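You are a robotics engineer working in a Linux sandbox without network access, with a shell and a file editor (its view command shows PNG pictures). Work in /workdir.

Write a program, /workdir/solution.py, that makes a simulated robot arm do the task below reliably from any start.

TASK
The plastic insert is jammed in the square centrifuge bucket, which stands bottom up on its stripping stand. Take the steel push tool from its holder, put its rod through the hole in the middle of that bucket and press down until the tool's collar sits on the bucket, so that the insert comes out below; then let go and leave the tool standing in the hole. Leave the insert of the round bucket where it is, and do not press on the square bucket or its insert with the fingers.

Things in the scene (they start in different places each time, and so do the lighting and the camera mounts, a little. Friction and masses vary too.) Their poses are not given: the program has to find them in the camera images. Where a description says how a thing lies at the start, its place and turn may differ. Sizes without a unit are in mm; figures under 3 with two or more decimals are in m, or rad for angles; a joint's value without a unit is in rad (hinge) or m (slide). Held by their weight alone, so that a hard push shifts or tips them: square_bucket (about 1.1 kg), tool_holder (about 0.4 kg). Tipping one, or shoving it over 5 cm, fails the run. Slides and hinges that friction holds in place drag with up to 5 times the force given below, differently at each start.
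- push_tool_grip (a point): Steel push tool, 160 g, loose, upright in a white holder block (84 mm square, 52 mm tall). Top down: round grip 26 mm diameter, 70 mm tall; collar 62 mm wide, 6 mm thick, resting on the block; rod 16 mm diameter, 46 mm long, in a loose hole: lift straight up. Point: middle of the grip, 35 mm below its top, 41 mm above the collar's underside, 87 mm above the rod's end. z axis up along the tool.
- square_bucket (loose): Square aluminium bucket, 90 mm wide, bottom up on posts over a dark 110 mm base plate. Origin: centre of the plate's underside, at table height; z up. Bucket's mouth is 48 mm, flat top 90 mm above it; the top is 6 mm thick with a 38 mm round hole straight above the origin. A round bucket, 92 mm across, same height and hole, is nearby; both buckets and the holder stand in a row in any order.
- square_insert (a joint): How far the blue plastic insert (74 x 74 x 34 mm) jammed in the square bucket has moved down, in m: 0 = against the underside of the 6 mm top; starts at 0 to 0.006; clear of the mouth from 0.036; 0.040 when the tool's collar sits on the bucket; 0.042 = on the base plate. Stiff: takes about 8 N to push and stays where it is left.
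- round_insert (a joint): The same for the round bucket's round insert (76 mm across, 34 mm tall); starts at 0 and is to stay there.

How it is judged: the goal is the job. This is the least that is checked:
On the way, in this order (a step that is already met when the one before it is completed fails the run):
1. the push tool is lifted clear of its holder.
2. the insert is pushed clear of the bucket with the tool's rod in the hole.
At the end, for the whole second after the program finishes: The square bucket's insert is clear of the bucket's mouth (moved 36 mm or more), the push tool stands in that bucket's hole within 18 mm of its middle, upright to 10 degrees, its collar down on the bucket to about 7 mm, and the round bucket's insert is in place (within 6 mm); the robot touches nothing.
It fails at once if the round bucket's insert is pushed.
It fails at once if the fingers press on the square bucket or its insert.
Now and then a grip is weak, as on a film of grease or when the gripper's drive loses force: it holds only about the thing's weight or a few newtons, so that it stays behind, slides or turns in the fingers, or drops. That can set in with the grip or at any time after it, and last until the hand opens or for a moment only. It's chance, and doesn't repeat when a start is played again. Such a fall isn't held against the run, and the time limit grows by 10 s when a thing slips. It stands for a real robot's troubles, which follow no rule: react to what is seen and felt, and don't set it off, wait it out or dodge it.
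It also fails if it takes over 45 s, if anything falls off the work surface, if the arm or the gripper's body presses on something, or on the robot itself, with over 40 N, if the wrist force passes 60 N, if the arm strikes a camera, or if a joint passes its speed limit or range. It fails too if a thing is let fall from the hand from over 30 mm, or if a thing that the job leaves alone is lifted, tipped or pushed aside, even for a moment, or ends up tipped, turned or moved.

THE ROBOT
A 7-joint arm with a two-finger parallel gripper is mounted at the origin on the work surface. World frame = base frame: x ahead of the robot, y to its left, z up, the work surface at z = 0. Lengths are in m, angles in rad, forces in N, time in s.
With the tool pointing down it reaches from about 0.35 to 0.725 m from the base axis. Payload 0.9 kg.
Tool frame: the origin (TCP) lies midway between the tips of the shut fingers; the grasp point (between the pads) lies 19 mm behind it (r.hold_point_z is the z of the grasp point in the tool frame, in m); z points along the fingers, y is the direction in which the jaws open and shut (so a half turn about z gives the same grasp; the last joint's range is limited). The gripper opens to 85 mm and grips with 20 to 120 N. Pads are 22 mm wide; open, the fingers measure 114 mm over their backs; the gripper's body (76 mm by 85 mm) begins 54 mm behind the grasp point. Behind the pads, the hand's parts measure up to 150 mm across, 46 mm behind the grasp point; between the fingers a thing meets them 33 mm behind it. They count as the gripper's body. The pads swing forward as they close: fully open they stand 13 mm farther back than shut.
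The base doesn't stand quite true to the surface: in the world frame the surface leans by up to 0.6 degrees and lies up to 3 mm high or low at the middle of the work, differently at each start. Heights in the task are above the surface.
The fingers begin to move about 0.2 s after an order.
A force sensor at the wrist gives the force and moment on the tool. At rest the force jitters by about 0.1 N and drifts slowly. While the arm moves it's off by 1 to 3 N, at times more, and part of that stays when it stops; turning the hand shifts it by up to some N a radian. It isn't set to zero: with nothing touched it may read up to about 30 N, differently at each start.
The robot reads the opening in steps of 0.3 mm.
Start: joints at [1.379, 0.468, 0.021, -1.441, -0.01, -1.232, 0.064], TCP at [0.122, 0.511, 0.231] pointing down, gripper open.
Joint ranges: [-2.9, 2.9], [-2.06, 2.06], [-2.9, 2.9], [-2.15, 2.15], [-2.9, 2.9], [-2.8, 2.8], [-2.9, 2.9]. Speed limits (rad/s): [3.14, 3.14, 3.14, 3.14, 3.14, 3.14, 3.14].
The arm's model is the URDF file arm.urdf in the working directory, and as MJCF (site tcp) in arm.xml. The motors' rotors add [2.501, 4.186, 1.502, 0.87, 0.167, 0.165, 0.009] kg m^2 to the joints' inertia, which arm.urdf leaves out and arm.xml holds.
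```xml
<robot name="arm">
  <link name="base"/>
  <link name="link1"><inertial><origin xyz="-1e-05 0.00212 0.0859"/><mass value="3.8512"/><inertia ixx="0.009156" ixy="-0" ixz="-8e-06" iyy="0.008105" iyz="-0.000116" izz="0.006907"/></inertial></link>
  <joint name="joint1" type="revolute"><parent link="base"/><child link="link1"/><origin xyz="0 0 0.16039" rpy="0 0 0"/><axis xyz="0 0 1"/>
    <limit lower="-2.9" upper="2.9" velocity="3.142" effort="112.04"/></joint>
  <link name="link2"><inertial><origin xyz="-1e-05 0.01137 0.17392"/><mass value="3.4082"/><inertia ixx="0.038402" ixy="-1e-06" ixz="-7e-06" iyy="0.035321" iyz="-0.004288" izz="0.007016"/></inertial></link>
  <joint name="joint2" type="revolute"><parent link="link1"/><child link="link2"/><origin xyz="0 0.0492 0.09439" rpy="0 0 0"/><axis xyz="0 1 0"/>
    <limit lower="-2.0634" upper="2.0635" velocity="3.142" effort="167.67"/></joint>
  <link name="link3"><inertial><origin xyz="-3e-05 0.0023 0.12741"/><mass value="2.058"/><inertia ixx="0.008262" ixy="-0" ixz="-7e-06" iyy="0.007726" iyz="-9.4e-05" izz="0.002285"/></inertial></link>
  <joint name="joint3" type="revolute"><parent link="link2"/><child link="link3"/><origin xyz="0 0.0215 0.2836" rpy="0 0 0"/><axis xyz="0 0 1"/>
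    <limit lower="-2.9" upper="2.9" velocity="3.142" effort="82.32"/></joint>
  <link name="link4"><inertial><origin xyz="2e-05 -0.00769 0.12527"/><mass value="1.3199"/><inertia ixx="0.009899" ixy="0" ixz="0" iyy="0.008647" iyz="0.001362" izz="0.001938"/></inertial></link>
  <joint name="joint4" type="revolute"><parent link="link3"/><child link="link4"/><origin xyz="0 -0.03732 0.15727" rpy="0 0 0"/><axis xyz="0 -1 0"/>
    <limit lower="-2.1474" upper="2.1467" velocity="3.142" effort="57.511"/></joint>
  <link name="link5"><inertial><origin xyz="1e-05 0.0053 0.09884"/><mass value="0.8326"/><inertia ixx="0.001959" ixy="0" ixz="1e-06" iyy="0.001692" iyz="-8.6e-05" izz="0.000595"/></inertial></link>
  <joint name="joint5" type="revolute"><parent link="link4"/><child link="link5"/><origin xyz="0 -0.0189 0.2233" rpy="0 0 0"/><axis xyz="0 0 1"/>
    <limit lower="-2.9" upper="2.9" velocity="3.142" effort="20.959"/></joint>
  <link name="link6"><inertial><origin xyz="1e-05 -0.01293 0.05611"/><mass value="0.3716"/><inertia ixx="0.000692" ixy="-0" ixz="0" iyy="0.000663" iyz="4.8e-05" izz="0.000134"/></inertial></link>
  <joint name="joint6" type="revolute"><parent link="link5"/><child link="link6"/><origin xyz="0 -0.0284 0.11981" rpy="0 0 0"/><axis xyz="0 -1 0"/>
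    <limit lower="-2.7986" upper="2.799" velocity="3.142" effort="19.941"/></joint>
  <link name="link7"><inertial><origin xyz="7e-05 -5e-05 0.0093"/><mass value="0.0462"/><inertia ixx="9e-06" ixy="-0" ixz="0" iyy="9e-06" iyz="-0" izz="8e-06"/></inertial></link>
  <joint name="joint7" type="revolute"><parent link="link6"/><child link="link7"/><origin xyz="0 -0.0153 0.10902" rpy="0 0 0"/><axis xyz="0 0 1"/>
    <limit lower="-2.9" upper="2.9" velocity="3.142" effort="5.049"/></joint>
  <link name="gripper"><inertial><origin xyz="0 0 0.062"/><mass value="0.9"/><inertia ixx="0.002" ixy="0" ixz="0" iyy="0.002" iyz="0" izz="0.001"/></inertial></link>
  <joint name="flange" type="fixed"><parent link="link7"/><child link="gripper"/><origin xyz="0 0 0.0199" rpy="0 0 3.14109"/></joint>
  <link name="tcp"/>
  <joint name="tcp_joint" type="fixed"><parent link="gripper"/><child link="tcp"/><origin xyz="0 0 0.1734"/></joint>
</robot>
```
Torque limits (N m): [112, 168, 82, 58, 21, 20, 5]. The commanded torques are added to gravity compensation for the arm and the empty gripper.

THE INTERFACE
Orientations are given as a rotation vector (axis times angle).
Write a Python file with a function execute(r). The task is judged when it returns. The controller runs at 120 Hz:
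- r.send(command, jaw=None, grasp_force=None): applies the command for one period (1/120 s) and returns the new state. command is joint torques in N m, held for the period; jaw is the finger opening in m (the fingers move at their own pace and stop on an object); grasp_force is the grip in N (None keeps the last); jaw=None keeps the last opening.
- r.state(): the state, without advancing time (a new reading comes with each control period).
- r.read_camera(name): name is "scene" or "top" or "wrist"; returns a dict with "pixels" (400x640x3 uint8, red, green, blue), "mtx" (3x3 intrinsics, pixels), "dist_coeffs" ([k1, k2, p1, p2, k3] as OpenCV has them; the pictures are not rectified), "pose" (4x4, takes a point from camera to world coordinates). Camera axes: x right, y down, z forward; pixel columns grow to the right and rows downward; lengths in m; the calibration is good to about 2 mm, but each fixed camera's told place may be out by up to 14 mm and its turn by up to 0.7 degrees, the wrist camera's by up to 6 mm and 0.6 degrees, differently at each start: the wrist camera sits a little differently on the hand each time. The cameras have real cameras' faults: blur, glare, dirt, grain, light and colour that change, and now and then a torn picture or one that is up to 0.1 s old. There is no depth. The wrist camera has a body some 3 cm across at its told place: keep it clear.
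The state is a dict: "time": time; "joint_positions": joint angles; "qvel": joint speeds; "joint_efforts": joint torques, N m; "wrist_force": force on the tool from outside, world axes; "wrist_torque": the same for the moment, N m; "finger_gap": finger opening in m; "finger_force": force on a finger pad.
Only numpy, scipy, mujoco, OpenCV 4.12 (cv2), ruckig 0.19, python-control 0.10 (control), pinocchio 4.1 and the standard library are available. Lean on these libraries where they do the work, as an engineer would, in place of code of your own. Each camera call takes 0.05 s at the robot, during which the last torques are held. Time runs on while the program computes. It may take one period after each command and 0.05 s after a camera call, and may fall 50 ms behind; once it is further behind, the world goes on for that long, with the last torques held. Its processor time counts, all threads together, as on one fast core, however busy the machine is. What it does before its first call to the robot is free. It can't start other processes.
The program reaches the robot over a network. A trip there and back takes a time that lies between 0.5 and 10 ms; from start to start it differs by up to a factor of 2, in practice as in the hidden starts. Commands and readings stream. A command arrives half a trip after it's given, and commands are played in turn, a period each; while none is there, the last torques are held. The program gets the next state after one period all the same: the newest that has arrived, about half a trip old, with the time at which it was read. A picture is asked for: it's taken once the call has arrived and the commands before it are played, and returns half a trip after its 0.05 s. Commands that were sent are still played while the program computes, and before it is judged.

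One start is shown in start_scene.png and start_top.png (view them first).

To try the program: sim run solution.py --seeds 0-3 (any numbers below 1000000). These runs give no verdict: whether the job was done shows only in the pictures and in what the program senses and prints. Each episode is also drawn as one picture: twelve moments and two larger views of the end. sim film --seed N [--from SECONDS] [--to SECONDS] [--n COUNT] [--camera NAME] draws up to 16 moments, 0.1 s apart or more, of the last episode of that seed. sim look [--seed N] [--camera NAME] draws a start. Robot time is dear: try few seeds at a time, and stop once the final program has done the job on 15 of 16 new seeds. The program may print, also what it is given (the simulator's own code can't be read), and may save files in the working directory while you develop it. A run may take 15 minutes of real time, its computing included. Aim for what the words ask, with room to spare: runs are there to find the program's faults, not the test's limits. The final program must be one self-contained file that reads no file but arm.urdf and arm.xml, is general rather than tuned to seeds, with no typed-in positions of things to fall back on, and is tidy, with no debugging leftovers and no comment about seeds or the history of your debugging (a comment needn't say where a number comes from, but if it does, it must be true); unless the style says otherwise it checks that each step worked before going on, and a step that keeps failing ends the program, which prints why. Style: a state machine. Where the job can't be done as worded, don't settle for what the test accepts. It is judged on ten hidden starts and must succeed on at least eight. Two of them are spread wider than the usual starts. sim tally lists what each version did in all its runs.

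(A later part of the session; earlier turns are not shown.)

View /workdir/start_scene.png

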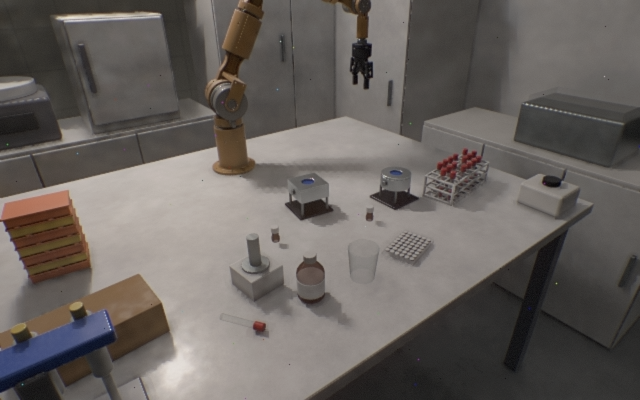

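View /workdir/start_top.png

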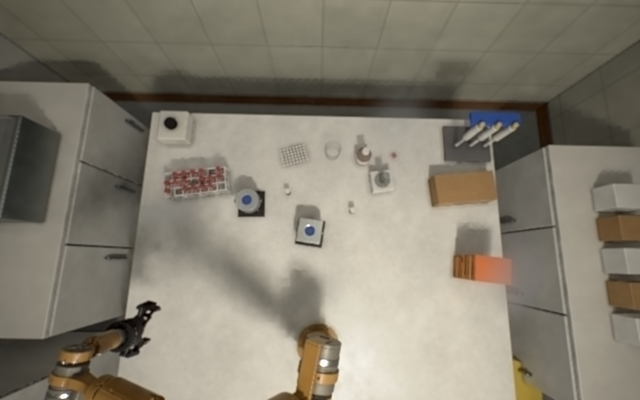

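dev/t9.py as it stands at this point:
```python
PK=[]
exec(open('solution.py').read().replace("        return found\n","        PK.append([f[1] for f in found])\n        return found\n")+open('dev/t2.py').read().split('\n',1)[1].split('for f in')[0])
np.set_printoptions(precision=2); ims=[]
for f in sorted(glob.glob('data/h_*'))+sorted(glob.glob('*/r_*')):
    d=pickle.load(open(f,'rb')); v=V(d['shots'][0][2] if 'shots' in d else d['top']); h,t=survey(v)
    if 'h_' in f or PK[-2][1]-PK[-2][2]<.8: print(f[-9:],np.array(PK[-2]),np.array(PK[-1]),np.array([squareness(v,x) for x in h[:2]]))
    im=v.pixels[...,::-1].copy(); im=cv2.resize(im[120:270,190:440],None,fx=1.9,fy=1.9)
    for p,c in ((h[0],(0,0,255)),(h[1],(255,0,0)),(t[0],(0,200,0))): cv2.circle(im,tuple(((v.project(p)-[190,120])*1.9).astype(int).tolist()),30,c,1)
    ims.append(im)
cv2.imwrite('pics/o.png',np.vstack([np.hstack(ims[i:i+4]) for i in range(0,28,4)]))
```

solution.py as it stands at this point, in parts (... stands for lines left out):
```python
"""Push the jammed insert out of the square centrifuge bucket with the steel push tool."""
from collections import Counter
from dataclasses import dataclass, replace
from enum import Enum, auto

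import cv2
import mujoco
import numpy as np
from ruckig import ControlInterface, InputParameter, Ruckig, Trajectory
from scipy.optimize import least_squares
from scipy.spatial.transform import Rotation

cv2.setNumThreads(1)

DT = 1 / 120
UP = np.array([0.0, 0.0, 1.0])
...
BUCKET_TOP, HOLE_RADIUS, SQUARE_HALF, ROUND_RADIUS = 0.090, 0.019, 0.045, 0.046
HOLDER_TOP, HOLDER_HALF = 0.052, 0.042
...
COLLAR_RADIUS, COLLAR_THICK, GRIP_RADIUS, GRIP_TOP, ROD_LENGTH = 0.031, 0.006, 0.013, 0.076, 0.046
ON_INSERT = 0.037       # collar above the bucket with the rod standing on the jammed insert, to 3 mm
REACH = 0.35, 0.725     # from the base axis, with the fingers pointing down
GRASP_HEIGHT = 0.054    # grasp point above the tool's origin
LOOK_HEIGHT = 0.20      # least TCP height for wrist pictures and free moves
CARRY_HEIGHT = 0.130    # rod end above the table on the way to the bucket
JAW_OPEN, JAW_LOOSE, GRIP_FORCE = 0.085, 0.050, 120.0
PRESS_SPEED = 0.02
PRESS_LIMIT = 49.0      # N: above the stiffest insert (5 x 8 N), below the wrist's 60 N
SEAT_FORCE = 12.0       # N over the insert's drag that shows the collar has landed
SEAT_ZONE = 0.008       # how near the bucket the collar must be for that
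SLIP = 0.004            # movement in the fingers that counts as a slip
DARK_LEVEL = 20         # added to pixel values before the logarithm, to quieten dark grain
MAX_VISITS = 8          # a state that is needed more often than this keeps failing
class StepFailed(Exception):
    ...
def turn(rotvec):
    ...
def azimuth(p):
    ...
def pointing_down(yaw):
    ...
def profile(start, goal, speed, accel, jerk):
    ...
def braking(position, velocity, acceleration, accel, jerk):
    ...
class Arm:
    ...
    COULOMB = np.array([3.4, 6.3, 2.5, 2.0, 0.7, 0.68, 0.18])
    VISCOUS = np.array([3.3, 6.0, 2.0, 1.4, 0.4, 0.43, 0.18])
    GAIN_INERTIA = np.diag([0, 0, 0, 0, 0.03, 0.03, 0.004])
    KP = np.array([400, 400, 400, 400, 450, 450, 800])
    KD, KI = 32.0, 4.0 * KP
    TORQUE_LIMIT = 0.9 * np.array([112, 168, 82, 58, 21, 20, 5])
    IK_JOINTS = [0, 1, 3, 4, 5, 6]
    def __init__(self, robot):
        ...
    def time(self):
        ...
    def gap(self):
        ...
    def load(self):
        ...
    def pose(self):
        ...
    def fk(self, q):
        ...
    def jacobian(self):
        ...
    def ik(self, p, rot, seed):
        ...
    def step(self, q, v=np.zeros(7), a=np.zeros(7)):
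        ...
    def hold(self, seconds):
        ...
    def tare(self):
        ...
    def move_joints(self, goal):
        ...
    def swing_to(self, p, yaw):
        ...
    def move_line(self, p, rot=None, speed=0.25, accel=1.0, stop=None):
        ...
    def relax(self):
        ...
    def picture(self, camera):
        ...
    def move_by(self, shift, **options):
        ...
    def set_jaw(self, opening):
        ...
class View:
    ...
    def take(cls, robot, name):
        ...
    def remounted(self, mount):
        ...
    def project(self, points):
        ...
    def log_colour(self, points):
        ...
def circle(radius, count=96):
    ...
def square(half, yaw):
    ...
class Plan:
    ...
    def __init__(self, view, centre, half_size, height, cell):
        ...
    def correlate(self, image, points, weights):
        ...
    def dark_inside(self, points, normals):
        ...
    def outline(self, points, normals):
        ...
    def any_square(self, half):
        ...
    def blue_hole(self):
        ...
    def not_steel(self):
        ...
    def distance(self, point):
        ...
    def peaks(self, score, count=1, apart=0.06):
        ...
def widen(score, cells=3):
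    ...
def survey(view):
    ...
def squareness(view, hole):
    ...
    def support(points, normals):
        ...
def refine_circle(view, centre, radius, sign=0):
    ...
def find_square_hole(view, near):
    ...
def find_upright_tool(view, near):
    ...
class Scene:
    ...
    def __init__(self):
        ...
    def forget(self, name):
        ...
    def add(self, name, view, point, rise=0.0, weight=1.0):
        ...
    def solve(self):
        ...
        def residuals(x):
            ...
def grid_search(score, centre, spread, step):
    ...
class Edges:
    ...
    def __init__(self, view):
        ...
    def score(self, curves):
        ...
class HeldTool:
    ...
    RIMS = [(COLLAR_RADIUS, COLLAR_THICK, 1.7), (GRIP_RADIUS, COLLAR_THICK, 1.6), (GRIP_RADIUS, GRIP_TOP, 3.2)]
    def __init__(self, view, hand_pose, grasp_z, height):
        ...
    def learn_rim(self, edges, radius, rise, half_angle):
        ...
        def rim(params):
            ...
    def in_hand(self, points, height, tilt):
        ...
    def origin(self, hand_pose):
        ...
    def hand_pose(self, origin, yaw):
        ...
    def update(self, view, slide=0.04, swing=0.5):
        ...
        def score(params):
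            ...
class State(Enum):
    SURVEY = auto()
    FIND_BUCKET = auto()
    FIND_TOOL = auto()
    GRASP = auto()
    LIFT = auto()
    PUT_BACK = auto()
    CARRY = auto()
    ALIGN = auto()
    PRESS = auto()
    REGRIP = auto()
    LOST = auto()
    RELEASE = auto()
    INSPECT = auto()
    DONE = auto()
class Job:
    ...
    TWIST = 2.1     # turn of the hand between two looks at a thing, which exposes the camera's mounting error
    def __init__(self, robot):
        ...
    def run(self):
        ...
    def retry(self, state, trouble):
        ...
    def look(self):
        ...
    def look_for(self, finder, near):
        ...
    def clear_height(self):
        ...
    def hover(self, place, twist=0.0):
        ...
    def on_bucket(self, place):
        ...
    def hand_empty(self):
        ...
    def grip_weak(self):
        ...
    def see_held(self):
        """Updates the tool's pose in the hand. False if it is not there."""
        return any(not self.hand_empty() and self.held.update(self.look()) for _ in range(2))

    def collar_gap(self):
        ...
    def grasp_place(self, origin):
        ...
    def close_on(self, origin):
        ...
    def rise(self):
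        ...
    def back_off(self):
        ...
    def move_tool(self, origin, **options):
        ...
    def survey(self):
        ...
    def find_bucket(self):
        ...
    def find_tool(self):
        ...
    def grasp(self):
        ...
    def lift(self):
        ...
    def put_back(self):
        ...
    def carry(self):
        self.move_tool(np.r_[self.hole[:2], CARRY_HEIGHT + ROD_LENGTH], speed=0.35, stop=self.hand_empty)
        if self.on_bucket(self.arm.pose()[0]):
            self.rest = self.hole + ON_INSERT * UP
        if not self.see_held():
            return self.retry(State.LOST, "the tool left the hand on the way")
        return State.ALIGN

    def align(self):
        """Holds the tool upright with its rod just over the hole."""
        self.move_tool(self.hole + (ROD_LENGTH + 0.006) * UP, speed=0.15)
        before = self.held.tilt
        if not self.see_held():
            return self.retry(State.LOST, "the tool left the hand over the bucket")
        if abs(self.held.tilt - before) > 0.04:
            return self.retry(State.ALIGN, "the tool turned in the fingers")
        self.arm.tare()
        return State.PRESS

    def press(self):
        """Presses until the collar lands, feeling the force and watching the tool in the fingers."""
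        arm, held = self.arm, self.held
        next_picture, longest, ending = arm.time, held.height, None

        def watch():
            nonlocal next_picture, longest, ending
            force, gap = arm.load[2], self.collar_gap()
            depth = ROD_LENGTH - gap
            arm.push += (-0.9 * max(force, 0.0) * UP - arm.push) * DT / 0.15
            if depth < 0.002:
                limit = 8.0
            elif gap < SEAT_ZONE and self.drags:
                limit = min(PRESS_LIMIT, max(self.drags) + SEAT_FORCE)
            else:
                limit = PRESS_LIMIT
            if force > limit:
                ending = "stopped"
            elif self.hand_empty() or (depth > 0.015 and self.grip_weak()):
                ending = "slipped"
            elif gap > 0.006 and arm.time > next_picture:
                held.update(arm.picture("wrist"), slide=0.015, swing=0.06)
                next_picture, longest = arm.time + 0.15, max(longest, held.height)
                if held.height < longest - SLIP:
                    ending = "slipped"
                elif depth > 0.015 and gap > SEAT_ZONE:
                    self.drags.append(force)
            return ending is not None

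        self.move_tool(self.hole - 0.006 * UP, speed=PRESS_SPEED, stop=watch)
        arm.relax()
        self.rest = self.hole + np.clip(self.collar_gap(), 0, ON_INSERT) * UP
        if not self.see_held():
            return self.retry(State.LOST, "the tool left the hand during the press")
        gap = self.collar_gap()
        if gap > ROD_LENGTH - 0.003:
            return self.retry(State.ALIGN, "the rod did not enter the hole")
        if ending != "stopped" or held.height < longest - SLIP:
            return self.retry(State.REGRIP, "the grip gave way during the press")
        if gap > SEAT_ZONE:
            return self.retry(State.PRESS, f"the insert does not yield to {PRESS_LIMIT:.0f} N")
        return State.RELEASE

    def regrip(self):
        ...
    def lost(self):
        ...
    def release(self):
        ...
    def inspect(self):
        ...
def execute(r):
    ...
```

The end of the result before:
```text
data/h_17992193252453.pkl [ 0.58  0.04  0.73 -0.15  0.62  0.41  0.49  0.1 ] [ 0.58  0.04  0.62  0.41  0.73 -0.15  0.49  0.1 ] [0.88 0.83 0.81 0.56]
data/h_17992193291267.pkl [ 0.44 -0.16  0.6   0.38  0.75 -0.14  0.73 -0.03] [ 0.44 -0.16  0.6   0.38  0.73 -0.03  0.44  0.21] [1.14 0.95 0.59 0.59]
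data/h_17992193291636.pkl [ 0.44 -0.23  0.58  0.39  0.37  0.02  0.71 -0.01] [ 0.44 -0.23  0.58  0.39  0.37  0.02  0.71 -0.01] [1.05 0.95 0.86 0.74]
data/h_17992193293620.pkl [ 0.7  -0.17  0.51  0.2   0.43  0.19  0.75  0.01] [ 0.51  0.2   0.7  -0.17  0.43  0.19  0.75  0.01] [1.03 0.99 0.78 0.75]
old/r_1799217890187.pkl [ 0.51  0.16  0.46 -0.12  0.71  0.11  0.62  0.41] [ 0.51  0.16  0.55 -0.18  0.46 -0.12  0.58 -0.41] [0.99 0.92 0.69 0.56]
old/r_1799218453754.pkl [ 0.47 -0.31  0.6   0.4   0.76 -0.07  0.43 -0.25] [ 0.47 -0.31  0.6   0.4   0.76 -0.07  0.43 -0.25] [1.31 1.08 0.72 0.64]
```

```bash
cd /workdir; mv s2.py solution.py; mv data/r_* old/
mk(){ (cat solution.py; echo "WHEN,DELAY,LAST,LOOSE,HIDE=$2"; cat dev/inject.py $3 dev/rec.py) > dev/$1.py; }
mk i_press "'press',0.0,99,0.0262,True"; mk i_align "'align',-0.1,0.4,0.03,False"; mk i_drop "'carry',0.3,0.45,0.03,False"; mk i_late "'press',1.9,99,0.0262,True"
sim run dev/i_press.py --seeds 32; sim run dev/i_align.py --seeds 33; sim run dev/i_drop.py --seeds 34; sim run dev/i_late.py --seeds 35
```

```text
seed 32: ran (20.72 s, 0.32 s of it while the program computed)
  peaks (forces smoothed over 0.04 s; joint_speed as a share of its limit): {'wrist_N': 20.24, 'joint_speed': 0.71}
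  printed:
     13.8 s: the grip gave way during the press -> REGRIP
       [dev] gap 1.2 mm, drag 9.9, height 54.4 tilt 0.0
     19.4 s: done, the tool stands 0.5 mm from the hole's middle
    data/r_1799219505733.pkl
seed 32 drawn, picture: /workdir/pics/film_67_32.png
1 run
seed 33: ran (17.73 s, 0.37 s of it while the program computed)
  peaks (forces smoothed over 0.04 s; joint_speed as a share of its limit): {'wrist_N': 21.79, 'joint_speed': 0.71}
  printed:
       [dev] gap 0.8 mm, drag 2.3, height 71.0 tilt -0.9
     16.4 s: done, the tool stands 0.3 mm from the hole's middle
    data/r_1799219530336.pkl
seed 33 drawn, picture: /workdir/pics/film_68_33.png
1 run
seed 34: ran (17.37 s, 0.33 s of it while the program computed)
  peaks (forces smoothed over 0.04 s; joint_speed as a share of its limit): {'wrist_N': 18.52, 'joint_speed': 0.71}
  printed:
      8.7 s: the grip lost its force -> PUT_BACK
     13.3 s: the tool left the hand on the way -> LOST
     16.0 s: giving up: the tool has fallen over, and only a standing tool can be picked up
    data/r_1799219551427.pkl
seed 34 drawn, picture: /workdir/pics/film_69_34.png
1 run
seed 35: ran (21.48 s, 0.28 s of it while the program computed)
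  peaks (forces smoothed over 0.04 s; joint_speed as a share of its limit): {'wrist_N': 24.08, 'joint_speed': 0.7}
  printed:
     15.7 s: the grip gave way during the press -> REGRIP
       [dev] gap 0.5 mm, drag 10.9, height 54.2 tilt 0.0
     20.1 s: done, the tool stands 0.1 mm from the hole's middle
    data/r_1799219580008.pkl
seed 35 drawn, picture: /workdir/pics/film_70_35.png
1 run
```

```bash
cd /workdir; python - <<'E'
s=open('solution.py').read()
def rep(a,b):
    global s
    assert s.count(a)==1,a
    s=s.replace(a,b)
rep('''        """Updates the tool's pose in the hand. False if it is not there."""
        return any(not self.hand_empty() and self.held.update(self.look()) for _ in range(2))
''','''        """Whether the fingers still hold the tool; updates its pose in the hand if it can be seen."""
        for _ in range(2):
            if self.hand_empty() or self.held.update(self.look()):
                break
        return not self.hand_empty()
''')
rep('''            return self.retry(State.LOST, "the tool left the hand on the way")
''','''            return self.retry(State.LOST, "the tool left the hand on the way")
        self.arm.tare()
''')
rep('''        self.move_tool(self.hole + (ROD_LENGTH + 0.006) * UP, speed=0.15)
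''','''        gap = ROD_LENGTH + 0.008
        self.move_tool(self.hole + gap * UP, speed=0.09,
                       stop=lambda: self.arm.load[2] > 6 and self.collar_gap() > gap)
''')
rep('''"the tool turned in the fingers")
        self.arm.tare()
''','''"the tool turned in the fingers")
''')
rep('''            if depth < 0.002:
                limit = 8.0
            elif gap < SEAT_ZONE and self.drags:
                limit = min(PRESS_LIMIT, max(self.drags) + SEAT_FORCE)
            else:
                limit = PRESS_LIMIT
''','''            limit = PRESS_LIMIT
            if gap < SEAT_ZONE and self.drags:
                limit = min(limit, max(self.drags) + SEAT_FORCE)
''')
rep("            arm.push += (-0.9","            # Lean in with most of the force felt, so that a stiff insert does not bend the path.\n            arm.push += (-0.9")
rep("self.hole - 0.006 * UP","self.hole - 0.010 * UP")
rep('''        if gap > ROD_LENGTH - 0.003:
''','''        if ending == "stopped" and gap > ROD_LENGTH - 0.005:
''')
rep('''"""Push the jammed insert out of the square centrifuge bucket with the steel push tool."""''','''"""Push the jammed insert out of the square centrifuge bucket with the steel push tool.

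The top camera proposes places; the wrist camera confirms and measures them, and watches
the tool in the fingers. The wrist force ends the press. Job is the state machine:

    SURVEY > FIND_BUCKET > FIND_TOOL > GRASP > LIFT > CARRY > ALIGN > PRESS > RELEASE > INSPECT

After a slip, PUT_BACK and REGRIP stand the tool up and grip it afresh, and LOST looks for
a tool that has left the hand.
"""''')
open('solution.py','w').write(s)
E
sed -n '/^class Job/,$p' solution.py; python -m pyflakes solution.py; awk 'length>120' solution.py
mk(){ (cat solution.py; echo "WHEN,DELAY,LAST,LOOSE,HIDE=$2"; cat dev/inject.py $3 dev/rec.py) > dev/$1.py; }
mv data/r_* old/; mk i_align "'align',0.45,0.6,0.034,False"; sim run dev/i_align.py --seeds 36-37
```

```text
class Job:
    """The state machine. Each state is a method that acts, checks the result and returns the next state."""

    TWIST = 2.1     # turn of the hand between two looks at a thing, which exposes the camera's mounting error

    def __init__(self, robot):
        self.arm = Arm(robot)
        self.grasp_z = robot.hold_point_z
        self.home = self.arm.target.copy()
        self.scene = Scene()
        self.hole_candidates, self.tool_candidates = [], []
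        self.hole = None        # centre of the square bucket's hole, level with its top
        self.rest = None        # the tool's origin where it last stood
        self.held = None
        self.drags = []         # forces felt while the insert moved
        self.trouble = ""

    def run(self):
        state, visits = State.SURVEY, Counter()
        while state is not State.DONE:
            visits[state] += 1
            if visits[state] > MAX_VISITS:
                raise StepFailed(f"{state.name} keeps failing: {self.trouble}")
            state = getattr(self, state.name.lower())()

    def retry(self, state, trouble):
        self.trouble = trouble
        print(f"{self.arm.time:5.1f} s: {trouble} -> {state.name}")
        return state

    # ------------------------------------------------------------ sensing

    def look(self):
        """A wrist picture taken at rest, posed as told."""
        self.arm.hold(0.15)
        return self.arm.picture("wrist")

    def look_for(self, finder, near):
        """Tries a finder on up to three pictures. Returns (view as told, finding or None)."""
        for _ in range(3):
            view = self.look()
            found = finder(view.remounted(self.scene.mount), near)
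            if found is not None:
                break
        return view, found

    def clear_height(self):
        """A TCP height that clears the row of things, and the tool where it last stood."""
        return LOOK_HEIGHT if self.rest is None else max(LOOK_HEIGHT, self.rest[2] + GRIP_TOP + 0.05)

    def hover(self, place, twist=0.0):
        radius = np.hypot(*place[:2])
        xy = place[:2] * np.clip(radius, REACH[0] + 0.04, REACH[1] - 0.035) / radius
        self.arm.swing_to(np.r_[xy, self.clear_height()], azimuth(place) + twist)

    def on_bucket(self, place):
        return np.linalg.norm(place[:2] - self.hole[:2]) < SQUARE_HALF

    def hand_empty(self):
        return self.arm.gap < 1.4 * GRIP_RADIUS

    def grip_weak(self):
        return self.arm.state["finger_force"] < GRIP_FORCE / 2

    def see_held(self):
        """Whether the fingers still hold the tool; updates its pose in the hand if it can be seen."""
        for _ in range(2):
            if self.hand_empty() or self.held.update(self.look()):
                break
        return not self.hand_empty()

    def collar_gap(self):
        """Height of the collar over the bucket's top."""
        return self.held.origin(self.arm.pose())[2] - self.hole[2]

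    # ------------------------------------------------------------ shared moves

    def grasp_place(self, origin):
        return origin + (GRASP_HEIGHT + self.grasp_z) * UP

    def close_on(self, origin):
        """Grips the tool standing at `origin` and learns how it looks in the hand."""
        self.arm.tare()
        self.arm.set_jaw(0.0)
        if abs(self.arm.gap - 2 * GRIP_RADIUS) > 0.006:
            return False
        view = self.look().remounted(self.scene.mount)
        pose = self.arm.pose()
        self.held = HeldTool(view, pose, self.grasp_z, pose[0][2] - self.grasp_z - origin[2])
        self.rest = self.held.origin(pose)
        return True

    def rise(self):
        self.arm.move_by(max(self.clear_height() - self.arm.pose()[0][2], 0.0) * UP)

    def back_off(self):
        """Opens the hand and raises it clear of the tool."""
        self.arm.set_jaw(JAW_OPEN)
        self.rise()

    def move_tool(self, origin, **options):
        return self.arm.move_line(*self.held.hand_pose(origin, azimuth(origin)), **options)

    # ------------------------------------------------------------ states

    def survey(self):
        self.arm.move_joints(self.home)
        self.hole_candidates, self.tool_candidates = survey(self.arm.picture("top"))
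        return State.FIND_BUCKET if self.hole is None else State.FIND_TOOL

    def find_bucket(self):
        if not self.hole_candidates:
            return self.retry(State.SURVEY, "the square bucket was not found")
        near = self.hole_candidates.pop(0)
        self.scene = Scene()
        for twist in (0.0, self.TWIST):
            self.hover(near, twist)
            view, hole = self.look_for(find_square_hole, near)
            if hole is None:
                return self.retry(State.FIND_BUCKET, f"no square bucket near {np.round(near[:2], 2)}")
            self.scene.add("hole", view, hole)
        self.scene.solve()
        self.hole = self.scene.places["hole"]
        return State.FIND_TOOL

    def find_tool(self):
        if not self.tool_candidates:
            return self.retry(State.SURVEY, "the tool was not found")
        near = self.tool_candidates.pop(0)
        self.scene.forget("tool")
        for twist in (self.TWIST, 0.0) if self.rest is None else (0.0,):
            self.hover(near, twist)
            view, found = self.look_for(find_upright_tool, near)
            if found is None and self.rest is not None:
                raise StepFailed("the tool has fallen over, and only a standing tool can be picked up")
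            if found is None:
                return self.retry(State.FIND_TOOL, f"no standing tool near {np.round(near[:2], 2)}")
            self.scene.add("tool", view, found[0], COLLAR_THICK / 2, weight=0.25)     # its shadow blurs the collar's edge
            self.scene.add("tool", view, found[1], GRIP_TOP)
        misfit = self.scene.solve()
        self.tool_candidates = [near]
        if misfit > 5:
            return self.retry(State.FIND_TOOL, f"the sightings disagree by {misfit:.0f} pixels")
        self.hole = self.scene.places["hole"]
        self.tool_candidates = [self.scene.places["tool"]]
        return State.GRASP

    def grasp(self):
        arm, tool = self.arm, self.scene.places["tool"]
        arm.move_line(self.grasp_place(tool) + 0.055 * UP, pointing_down(azimuth(tool)))
        arm.tare()
        if not arm.move_line(self.grasp_place(tool), speed=0.08, stop=lambda: arm.load[2] > 8):
            self.rise()
            return self.retry(State.FIND_TOOL, "the hand met something on its way to the grip")
        if not self.close_on(tool):
            self.back_off()
            return self.retry(State.FIND_TOOL, "the fingers did not close on the grip")
        return State.PRESS if self.on_bucket(tool) else State.LIFT

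    def lift(self):
        """Checks the grip with the rod still in the holder, and again at carrying height."""
        height = self.held.height
        for z in (self.rest[2] + 0.025, CARRY_HEIGHT + ROD_LENGTH):
            if self.grip_weak() or not self.move_tool(np.r_[self.rest[:2], z], stop=self.grip_weak):
                return self.retry(State.PUT_BACK, "the grip lost its force")
            if not self.see_held() or abs(self.held.height - height) > SLIP:
                return self.retry(State.PUT_BACK, "the tool slid in the fingers")
        return State.CARRY

    def put_back(self):
        """Lowers the tool into its holder, to grip it afresh."""
        arm = self.arm
        if not self.hand_empty():
            self.move_tool(self.rest, speed=0.15, stop=lambda: arm.load[2] > 8 or self.hand_empty())
        if not self.see_held():
            return self.retry(State.LOST, "the tool left the hand over the holder")
        if self.held.origin(arm.pose())[2] > self.rest[2] + 0.025:
            return self.retry(State.LIFT, "the rod did not go back into the holder")
        return State.REGRIP

    def carry(self):
        self.move_tool(np.r_[self.hole[:2], CARRY_HEIGHT + ROD_LENGTH], speed=0.35, stop=self.hand_empty)
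        if self.on_bucket(self.arm.pose()[0]):
            self.rest = self.hole + ON_INSERT * UP
        if not self.see_held():
            return self.retry(State.LOST, "the tool left the hand on the way")
        self.arm.tare()
        return State.ALIGN

    def align(self):
        """Holds the tool upright with its rod just over the hole."""
        gap = ROD_LENGTH + 0.008
        self.move_tool(self.hole + gap * UP, speed=0.09,
                       stop=lambda: self.arm.load[2] > 6 and self.collar_gap() > gap)
        before = self.held.tilt
        if not self.see_held():
            return self.retry(State.LOST, "the tool left the hand over the bucket")
        if abs(self.held.tilt - before) > 0.04:
            return self.retry(State.ALIGN, "the tool turned in the fingers")
        return State.PRESS

    def press(self):
        """Presses until the collar lands, feeling the force and watching the tool in the fingers."""
        arm, held = self.arm, self.held
        next_picture, longest, ending = arm.time, held.height, None

        def watch():
            nonlocal next_picture, longest, ending
            force, gap = arm.load[2], self.collar_gap()
            depth = ROD_LENGTH - gap
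            # Lean in with most of the force felt, so that a stiff insert does not bend the path.
            arm.push += (-0.9 * max(force, 0.0) * UP - arm.push) * DT / 0.15
            limit = PRESS_LIMIT
            if gap < SEAT_ZONE and self.drags:
                limit = min(limit, max(self.drags) + SEAT_FORCE)
            if force > limit:
                ending = "stopped"
            elif self.hand_empty() or (depth > 0.015 and self.grip_weak()):
                ending = "slipped"
            elif gap > 0.006 and arm.time > next_picture:
                held.update(arm.picture("wrist"), slide=0.015, swing=0.06)
                next_picture, longest = arm.time + 0.15, max(longest, held.height)
                if held.height < longest - SLIP:
                    ending = "slipped"
                elif depth > 0.015 and gap > SEAT_ZONE:
                    self.drags.append(force)
            return ending is not None

        self.move_tool(self.hole - 0.010 * UP, speed=PRESS_SPEED, stop=watch)
        arm.relax()
        self.rest = self.hole + np.clip(self.collar_gap(), 0, ON_INSERT) * UP
        if not self.see_held():
            return self.retry(State.LOST, "the tool left the hand during the press")
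        gap = self.collar_gap()
        if ending == "stopped" and gap > ROD_LENGTH - 0.005:
            return self.retry(State.ALIGN, "the rod did not enter the hole")
        if ending != "stopped" or held.height < longest - SLIP:
            return self.retry(State.REGRIP, "the grip gave way during the press")
        if gap > SEAT_ZONE:
            return self.retry(State.PRESS, f"the insert does not yield to {PRESS_LIMIT:.0f} N")
        return State.RELEASE

    def regrip(self):
        """Lets the tool stand for a moment, in its holder or on the insert, and grips it afresh."""
        arm, held = self.arm, self.held
        if self.on_bucket(self.rest):
            p, rot = arm.pose()
            rod_end = p + rot @ held.in_hand(-ROD_LENGTH * UP, held.height, held.tilt)
            self.rest = rod_end + ROD_LENGTH * UP
            self.move_tool(self.rest, speed=0.05)
        arm.set_jaw(JAW_LOOSE)
        arm.move_line(self.grasp_place(self.rest), pointing_down(azimuth(self.rest)), speed=0.08)
        if not self.close_on(self.rest):
            return self.retry(State.LOST, "the fingers did not close on the grip again")
        return State.PRESS if self.on_bucket(self.rest) else State.LIFT

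    def lost(self):
        """The tool is out of the hand: it may still stand in the holder or on the insert."""
        self.back_off()
        self.tool_candidates = [self.rest]
        return State.FIND_TOOL

    def release(self):
        self.arm.set_jaw(JAW_OPEN)
        if self.arm.gap < JAW_LOOSE:
            return self.retry(State.RELEASE, "the fingers did not open")
        self.rise()
        return State.INSPECT

    def inspect(self):
        view, found = self.look_for(find_upright_tool, self.hole)
        if found is None or find_square_hole(view.remounted(self.scene.mount), self.hole) is not None:
            return self.retry(State.INSPECT, "the tool is not seen standing on the bucket")
        offset = np.linalg.norm(found[1][:2] - self.hole[:2])
        if offset > HOLE_RADIUS * 0.7:
            return self.retry(State.INSPECT, f"the tool is seen {offset * 1000:.0f} mm off the hole")
        print(f"{self.arm.time:5.1f} s: done, the tool stands {offset * 1000:.1f} mm from the hole's middle")
        return State.DONE


def execute(r):
    job = Job(r)
    try:
        job.run()
    except StepFailed as failure:
        print(f"{job.arm.time:5.1f} s: giving up: {failure}")
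    job.arm.relax()
    job.arm.hold(0.05)
    r.send(np.zeros(7))
            self.scene.add("tool", view, found[0], COLLAR_THICK / 2, weight=0.25)     # its shadow blurs the collar's edge
seed 36: ran (21.16 s, 0.42 s of it while the program computed)
  peaks (forces smoothed over 0.04 s; joint_speed as a share of its limit): {'wrist_N': 22.18, 'joint_speed': 0.71}
  printed:
     14.0 s: the grip gave way during the press -> REGRIP
       [dev] gap 1.5 mm, drag 10.2, height 54.2 tilt 0.0
     19.8 s: done, the tool stands 0.6 mm from the hole's middle
    data/r_1799219655850.pkl
seed 37: ran (19.87 s, 0.2 s of it while the program computed)
  peaks (forces smoothed over 0.04 s; joint_speed as a share of its limit): {'wrist_N': 23.31, 'joint_speed': 0.7}
  printed:
     12.7 s: the grip gave way during the press -> REGRIP
       [dev] gap 0.3 mm, drag 10.0, height 54.1 tilt 0.0
     18.5 s: done, the tool stands 3.0 mm from the hole's middle
    data/r_1799219655670.pkl
seed 36 drawn, picture: /workdir/pics/film_72_36.png
seed 37 drawn, picture: /workdir/pics/film_72_37.png
2 run
```

```bash
cd /workdir; python - <<'E'
s=open('solution.py').read()
def rep(a,b):
    global s
    assert s.count(a)==1,a
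    s=s.replace(a,b)
rep('''            self.scene.add("tool", view, found[0], COLLAR_THICK / 2, weight=0.25)     # its shadow blurs the collar's edge
            self.scene.add("tool", view, found[1], GRIP_TOP)
''','''            collar, top = found
            self.scene.add("tool", view, collar, COLLAR_THICK / 2, weight=0.25)     # its shadow blurs its edge
            self.scene.add("tool", view, top, GRIP_TOP)
''')
rep('''                if held.height < longest - SLIP:
                    ending''','''                if depth > 0.002 and held.height < longest - SLIP:
                    ending''')
open('solution.py','w').write(s)
E
mk(){ (cat solution.py; echo "WHEN,DELAY,LAST,LOOSE,HIDE=$2"; cat dev/inject.py $3 dev/rec.py) > dev/$1.py; }
mk i_lift "'lift',0.55,0.8,0.028,True"
cat > dev/dropb.py <<'E'

_al = Job.align
def _align(self):
    self.arm.set_jaw(.032); self.arm.set_jaw(0.); return self.retry(State.LOST, 'injected') if self.hand_empty() else _al(self)
Job.align = _align
E
cat solution.py dev/dropb.py dev/rec.py > dev/i_b.py; sim run dev/i_lift.py --seeds 38; sim run dev/i_b.py --seeds 39
```

```text
seed 38: ran (29.42 s, 0.38 s of it while the program computed)
  peaks (forces smoothed over 0.04 s; joint_speed as a share of its limit): {'wrist_N': 22.16, 'joint_speed': 0.7}
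  printed:
      4.5 s: no standing tool near [0.62 0.41] -> FIND_TOOL
     11.5 s: the grip lost its force -> PUT_BACK
     11.8 s: the tool left the hand over the holder -> LOST
     16.5 s: the grip lost its force -> PUT_BACK
       [dev] gap -1.9 mm, drag 11.3, height 54.6 tilt 0.0
     28.1 s: done, the tool stands 1.3 mm from the hole's middle
    data/r_1799219712592.pkl
seed 38 drawn, picture: /workdir/pics/film_73_38.png
1 run
seed 39: ran (22.52 s, 0.27 s of it while the program computed)
  peaks (forces smoothed over 0.04 s; joint_speed as a share of its limit): {'wrist_N': 20.88, 'joint_speed': 0.71}
  printed:
     13.1 s: injected -> LOST
       [dev] gap 2.2 mm, drag 9.6, height 54.1 tilt 0.0
     21.1 s: done, the tool stands 0.5 mm from the hole's middle
    data/r_1799219742178.pkl
seed 39 drawn, picture: /workdir/pics/film_74_39.png
1 run
```

```bash
cd /workdir; sim run solution.py --seeds 200-207
```

```text
seed 200: ran (19.37 s, 0.27 s of it while the program computed)
  peaks (forces smoothed over 0.04 s; joint_speed as a share of its limit): {'wrist_N': 22.15, 'joint_speed': 0.71}
  printed:
     18.0 s: done, the tool stands 0.9 mm from the hole's middle
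seed 201: ran (21.97 s, 0.14 s of it while the program computed)
  peaks (forces smoothed over 0.04 s; joint_speed as a share of its limit): {'wrist_N': 21.38, 'joint_speed': 0.71}
  printed:
      9.2 s: the grip lost its force -> PUT_BACK
     20.6 s: done, the tool stands 1.2 mm from the hole's middle
seed 202: ran (20.33 s, 0.42 s of it while the program computed)
  peaks (forces smoothed over 0.04 s; joint_speed as a share of its limit): {'wrist_N': 20.96, 'joint_speed': 0.71}
  printed:
     18.6 s: the tool is not seen standing on the bucket -> INSPECT
     18.8 s: the tool is not seen standing on the bucket -> INSPECT
     19.0 s: done, the tool stands 0.7 mm from the hole's middle
seed 203: ran (19.78 s, 0.23 s of it while the program computed)
  peaks (forces smoothed over 0.04 s; joint_speed as a share of its limit): {'wrist_N': 21.69, 'joint_speed': 0.71}
  printed:
     18.4 s: done, the tool stands 0.8 mm from the hole's middle
seed 204: ran (19.15 s, 0.5 s of it while the program computed)
  peaks (forces smoothed over 0.04 s; joint_speed as a share of its limit): {'wrist_N': 21.03, 'joint_speed': 0.7}
  printed:
     17.8 s: done, the tool stands 0.3 mm from the hole's middle
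seed 205: ran (18.28 s, 0.33 s of it while the program computed)
  peaks (forces smoothed over 0.04 s; joint_speed as a share of its limit): {'wrist_N': 21.28, 'joint_speed': 0.71}
  printed:
     16.9 s: done, the tool stands 0.4 mm from the hole's middle
seed 206: ran (20.11 s, 0.53 s of it while the program computed)
  peaks (forces smoothed over 0.04 s; joint_speed as a share of its limit): {'wrist_N': 20.98, 'joint_speed': 0.7}
  printed:
     18.1 s: the tool is not seen standing on the bucket -> INSPECT
     18.3 s: the tool is not seen standing on the bucket -> INSPECT
     18.5 s: the tool is not seen standing on the bucket -> INSPECT
     18.7 s: done, the tool stands 0.4 mm from the hole's middle
seed 207: ran (18.66 s, 0.52 s of it while the program computed)
  peaks (forces smoothed over 0.04 s; joint_speed as a share of its limit): {'wrist_N': 23.45, 'joint_speed': 0.71}
  printed:
     17.3 s: done, the tool stands 0.4 mm from the hole's middle
seed 200 drawn, picture: /workdir/pics/film_82_200.png
seed 201 drawn, picture: /workdir/pics/film_82_201.png
seed 202 drawn, picture: /workdir/pics/film_82_202.png
seed 203 drawn, picture: /workdir/pics/film_82_203.png
seed 204 drawn, picture: /workdir/pics/film_82_204.png
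seed 205 drawn, picture: /workdir/pics/film_82_205.png
seed 206 drawn, picture: /workdir/pics/film_82_206.png
seed 207 drawn, picture: /workdir/pics/film_82_207.png
8 run
```

View /workdir/pics/film_82_206.png

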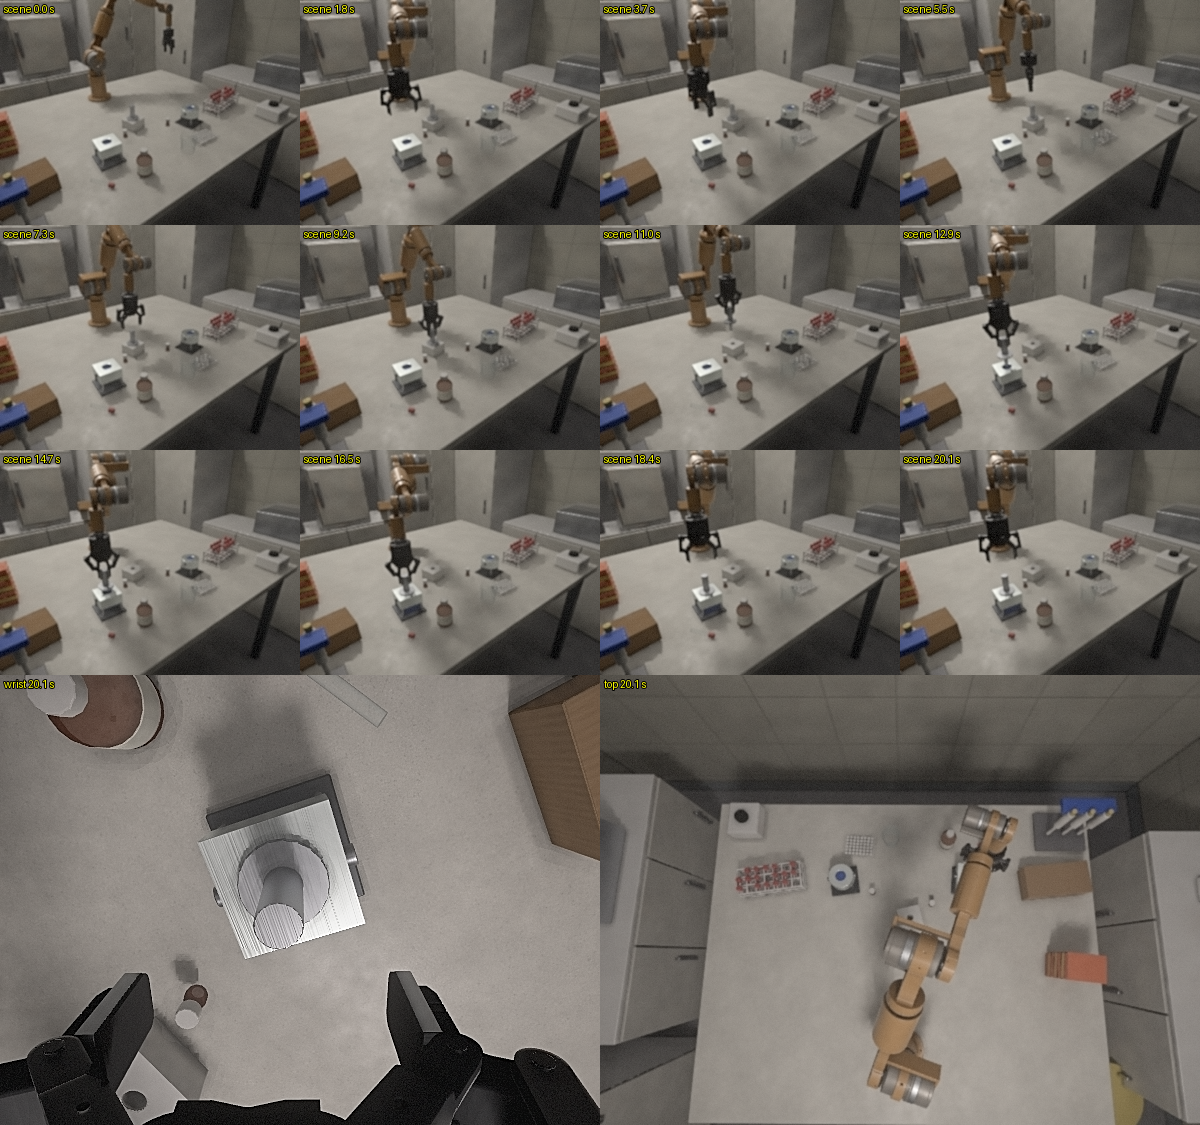

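```bash
cd /workdir; python - <<'E'
s=open('solution.py').read()
a='''        view, found = self.look_for(find_upright_tool, self.hole)
        if found is None or find_square_hole(view.remounted(self.scene.mount), self.hole) is not None:
'''
assert a in s
s=s.replace(a,'''        _, found = self.look_for(find_upright_tool, self.hole)
        if found is None:
''')
open('solution.py','w').write(s)
E
sim run solution.py --seeds 300-307 | grep -v -e drawn -e printed;  sim run solution.py --seeds 308-315 | grep -v -e drawn -e printed; ls pics | grep _3[01][0-9]
```

```text
seed 300: ran (21.44 s, 0.32 s of it while the program computed)
  peaks (forces smoothed over 0.04 s; joint_speed as a share of its limit): {'wrist_N': 19.79, 'joint_speed': 0.71}
      9.1 s: the grip lost its force -> PUT_BACK
     20.1 s: done, the tool stands 1.5 mm from the hole's middle
seed 301: ran (18.3 s, 0.23 s of it while the program computed)
  peaks (forces smoothed over 0.04 s; joint_speed as a share of its limit): {'wrist_N': 21.32, 'joint_speed': 0.71}
     16.9 s: done, the tool stands 0.3 mm from the hole's middle
seed 302: ran (19.19 s, 0.21 s of it while the program computed)
  peaks (forces smoothed over 0.04 s; joint_speed as a share of its limit): {'wrist_N': 20.5, 'joint_speed': 0.71}
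     17.8 s: done, the tool stands 0.4 mm from the hole's middle
seed 303: ran (19.51 s, 0.26 s of it while the program computed)
  peaks (forces smoothed over 0.04 s; joint_speed as a share of its limit): {'wrist_N': 20.6, 'joint_speed': 0.71}
     18.1 s: done, the tool stands 1.2 mm from the hole's middle
seed 304: ran (19.84 s, 0.28 s of it while the program computed)
  peaks (forces smoothed over 0.04 s; joint_speed as a share of its limit): {'wrist_N': 21.86, 'joint_speed': 0.71}
     18.5 s: done, the tool stands 1.4 mm from the hole's middle
seed 305: ran (19.63 s, 0.29 s of it while the program computed)
  peaks (forces smoothed over 0.04 s; joint_speed as a share of its limit): {'wrist_N': 21.26, 'joint_speed': 0.71}
     18.3 s: done, the tool stands 1.6 mm from the hole's middle
seed 306: ran (17.93 s, 0.2 s of it while the program computed)
  peaks (forces smoothed over 0.04 s; joint_speed as a share of its limit): {'wrist_N': 20.1, 'joint_speed': 0.71}
     16.6 s: done, the tool stands 1.3 mm from the hole's middle
seed 307: ran (18.62 s, 0.3 s of it while the program computed)
  peaks (forces smoothed over 0.04 s; joint_speed as a share of its limit): {'wrist_N': 21.88, 'joint_speed': 0.71}
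     17.2 s: done, the tool stands 0.3 mm from the hole's middle
8 run
seed 308: ran (20.07 s, 0.25 s of it while the program computed)
  peaks (forces smoothed over 0.04 s; joint_speed as a share of its limit): {'wrist_N': 22.32, 'joint_speed': 0.71}
     18.7 s: done, the tool stands 1.5 mm from the hole's middle
seed 309: ran (20.69 s, 0.38 s of it while the program computed)
  peaks (forces smoothed over 0.04 s; joint_speed as a share of its limit): {'wrist_N': 21.35, 'joint_speed': 0.71}
     19.3 s: done, the tool stands 2.2 mm from the hole's middle
seed 310: ran (19.5 s, 0.2 s of it while the program computed)
  peaks (forces smoothed over 0.04 s; joint_speed as a share of its limit): {'wrist_N': 21.12, 'joint_speed': 0.71}
     18.1 s: done, the tool stands 2.7 mm from the hole's middle
seed 311: ran (19.05 s, 0.28 s of it while the program computed)
  peaks (forces smoothed over 0.04 s; joint_speed as a share of its limit): {'wrist_N': 21.03, 'joint_speed': 0.7}
     17.7 s: done, the tool stands 1.3 mm from the hole's middle
seed 312: ran (19.62 s, 0.35 s of it while the program computed)
  peaks (forces smoothed over 0.04 s; joint_speed as a share of its limit): {'wrist_N': 20.74, 'joint_speed': 0.71}
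     18.3 s: done, the tool stands 2.0 mm from the hole's middle
seed 313: ran (18.57 s, 0.31 s of it while the program computed)
  peaks (forces smoothed over 0.04 s; joint_speed as a share of its limit): {'wrist_N': 21.36, 'joint_speed': 0.71}
     17.2 s: done, the tool stands 0.9 mm from the hole's middle
seed 314: ran (18.82 s, 0.44 s of it while the program computed)
  peaks (forces smoothed over 0.04 s; joint_speed as a share of its limit): {'wrist_N': 21.5, 'joint_speed': 0.7}
     17.5 s: done, the tool stands 1.0 mm from the hole's middle
seed 315: ran (18.54 s, 0.17 s of it while the program computed)
  peaks (forces smoothed over 0.04 s; joint_speed as a share of its limit): {'wrist_N': 22.11, 'joint_speed': 0.71}
     17.2 s: done, the tool stands 0.3 mm from the hole's middle
8 run
film_90_300.png
film_90_301.png
film_90_302.png
film_90_303.png
film_90_304.png
film_90_305.png
film_90_306.png
film_90_307.png
film_98_308.png
film_98_309.png
film_98_310.png
film_98_311.png
film_98_312.png
film_98_313.png
film_98_314.png
film_98_315.png
```

```bash
cd /workdir; python - <<'E'
import cv2,glob,numpy as np
t=[]
for f in sorted(glob.glob('pics/film_9[08]_3*.png')):
    im=cv2.imread(f); a=cv2.resize(im[540:650,970:1140],(278,180),interpolation=cv2.INTER_CUBIC); b=cv2.resize(im[740:1010,140:440],(200,180)); t.append(np.hstack([a,b]))
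cv2.imwrite('pics/o.png',np.vstack([np.hstack(t[i:i+4]) for i in range(0,16,4)]))
E
sim tally solution.py | tail -20; grep -n -i -e seed -e debug solution.py; sed -n 1,50p solution.py; rm -rf old data __pycache__
```

View /workdir/pics/o.png

```text
versions 1-10: 40 runs
version 11, dev/i_align.py: 1 runs, on seeds 31; peak wrist force 22 N, highest fall 7 mm, largest shift of a thing to be left alone 0 mm
version 12, dev/i_press.py: 1 runs, on seeds 32; peak wrist force 2 N, highest fall 0 mm, largest shift of a thing to be left alone 0 mm
version 13, dev/grab.py: 24 runs, on seeds 100-123; peak wrist force 0 N, highest fall 0 mm, largest shift of a thing to be left alone 0 mm
version 14, dev/i_press.py: 1 runs, on seeds 32; peak wrist force 20 N, highest fall 2 mm, largest shift of a thing to be left alone 0 mm
version 15, dev/i_align.py: 1 runs, on seeds 33; peak wrist force 22 N, highest fall 23 mm, largest shift of a thing to be left alone 0 mm
version 16, dev/i_drop.py: 1 runs, on seeds 34; peak wrist force 18 N, highest fall 84 mm, largest shift of a thing to be left alone 0 mm
version 17, dev/i_late.py: 1 runs, on seeds 35; peak wrist force 24 N, highest fall 0 mm, largest shift of a thing to be left alone 0 mm
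version 18, dev/i_align.py: 2 runs, on seeds 36-37; peak wrist force 23 N, highest fall 7 mm, largest shift of a thing to be left alone 0 mm
version 19, dev/i_lift.py: 1 runs, on seeds 38; peak wrist force 22 N, highest fall 13 mm, largest shift of a thing to be left alone 0 mm
version 20, dev/i_b.py: 1 runs, on seeds 39; peak wrist force 21 N, highest fall 32 mm, largest shift of a thing to be left alone 0 mm
version 21, solution.py: 8 runs, on seeds 200-207; peak wrist force 23 N, highest fall 0 mm, largest shift of a thing to be left alone 0 mm
version 22, solution.py as it stands: 16 runs, on seeds 300-315; peak wrist force 22 N, highest fall 0 mm, largest shift of a thing to be left alone 0 mm
138:    def ik(self, p, rot, seed):
140:        q = np.array(seed, float)
"""Push the jammed insert out of the square centrifuge bucket with the steel push tool.

The top camera proposes places; the wrist camera confirms and measures them, and watches
the tool in the fingers. The wrist force ends the press. Job is the state machine:

    SURVEY > FIND_BUCKET > FIND_TOOL > GRASP > LIFT > CARRY > ALIGN > PRESS > RELEASE > INSPECT

After a slip, PUT_BACK and REGRIP stand the tool up and grip it afresh, and LOST looks for
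a tool that has left the hand.
"""
from collections import Counter
from dataclasses import dataclass, replace
from enum import Enum, auto

import cv2
import mujoco
import numpy as np
from ruckig import ControlInterface, InputParameter, Ruckig, Trajectory
from scipy.optimize import least_squares
from scipy.spatial.transform import Rotation

cv2.setNumThreads(1)

DT = 1 / 120
UP = np.array([0.0, 0.0, 1.0])

# Sizes of the things (m).
BUCKET_TOP, HOLE_RADIUS, SQUARE_HALF, ROUND_RADIUS = 0.090, 0.019, 0.045, 0.046
HOLDER_TOP, HOLDER_HALF = 0.052, 0.042
# The tool's origin is the middle of its collar's underside; its axis points to the grip.
COLLAR_RADIUS, COLLAR_THICK, GRIP_RADIUS, GRIP_TOP, ROD_LENGTH = 0.031, 0.006, 0.013, 0.076, 0.046
ON_INSERT = 0.037       # collar above the bucket with the rod standing on the jammed insert, to 3 mm

REACH = 0.35, 0.725     # from the base axis, with the fingers pointing down
GRASP_HEIGHT = 0.054    # grasp point above the tool's origin
LOOK_HEIGHT = 0.20      # least TCP height for wrist pictures and free moves
CARRY_HEIGHT = 0.130    # rod end above the table on the way to the bucket
JAW_OPEN, JAW_LOOSE, GRIP_FORCE = 0.085, 0.050, 120.0
PRESS_SPEED = 0.02
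PRESS_LIMIT = 49.0      # N: above the stiffest insert (5 x 8 N), below the wrist's 60 N
SEAT_FORCE = 12.0       # N over the insert's drag that shows the collar has landed
SEAT_ZONE = 0.008       # how near the bucket the collar must be for that
SLIP = 0.004            # movement in the fingers that counts as a slip
DARK_LEVEL = 20         # added to pixel values before the logarithm, to quieten dark grain
MAX_VISITS = 8          # a state that is needed more often than this keeps failing


class StepFailed(Exception):
    """The job cannot go on; the text says why."""
```

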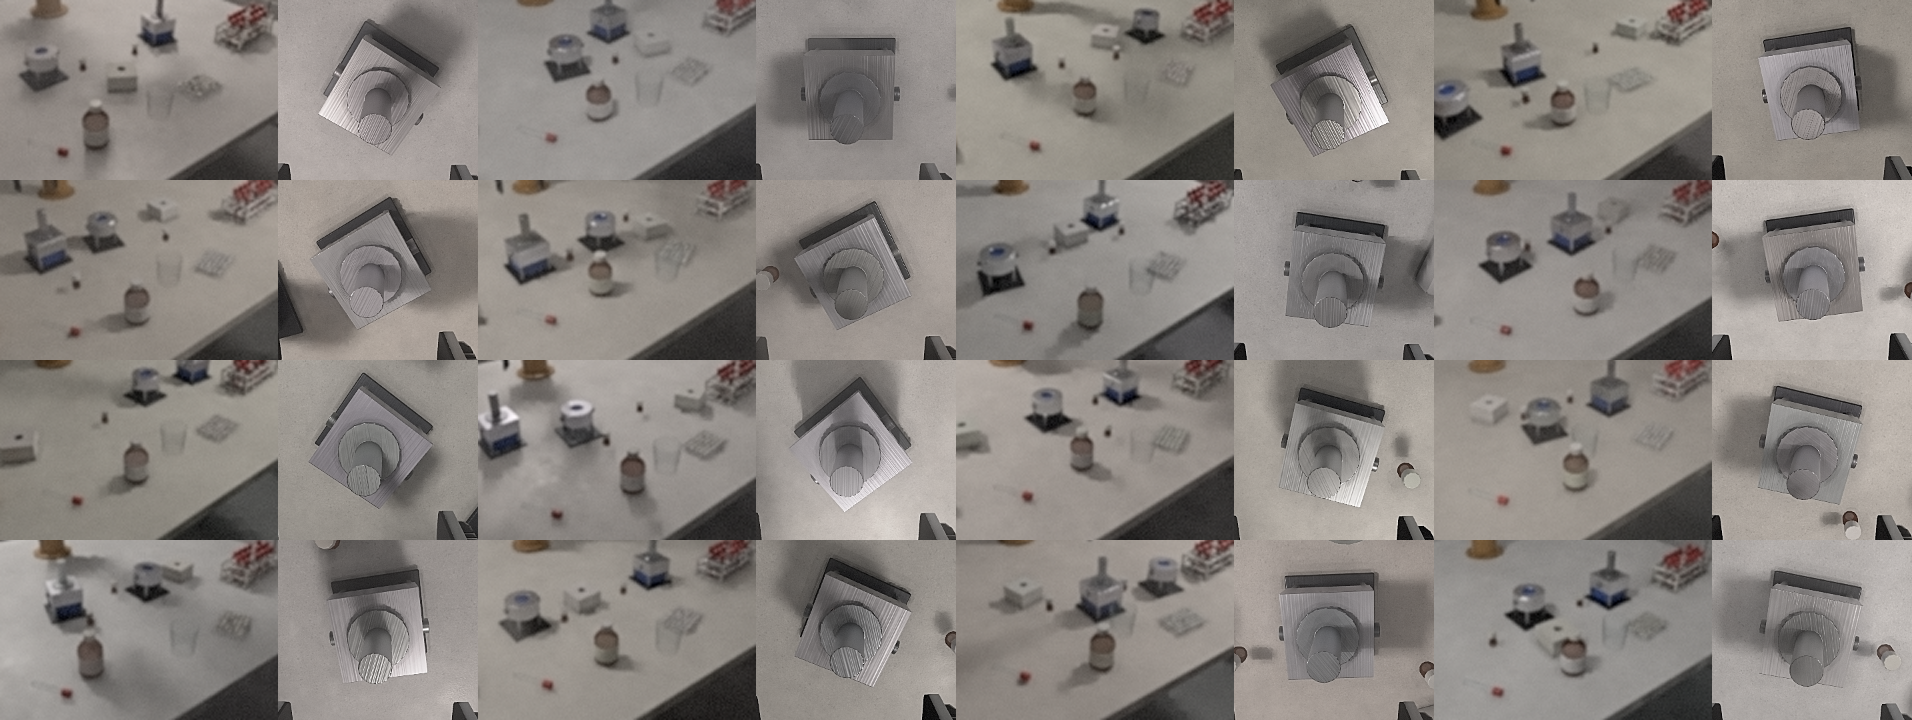

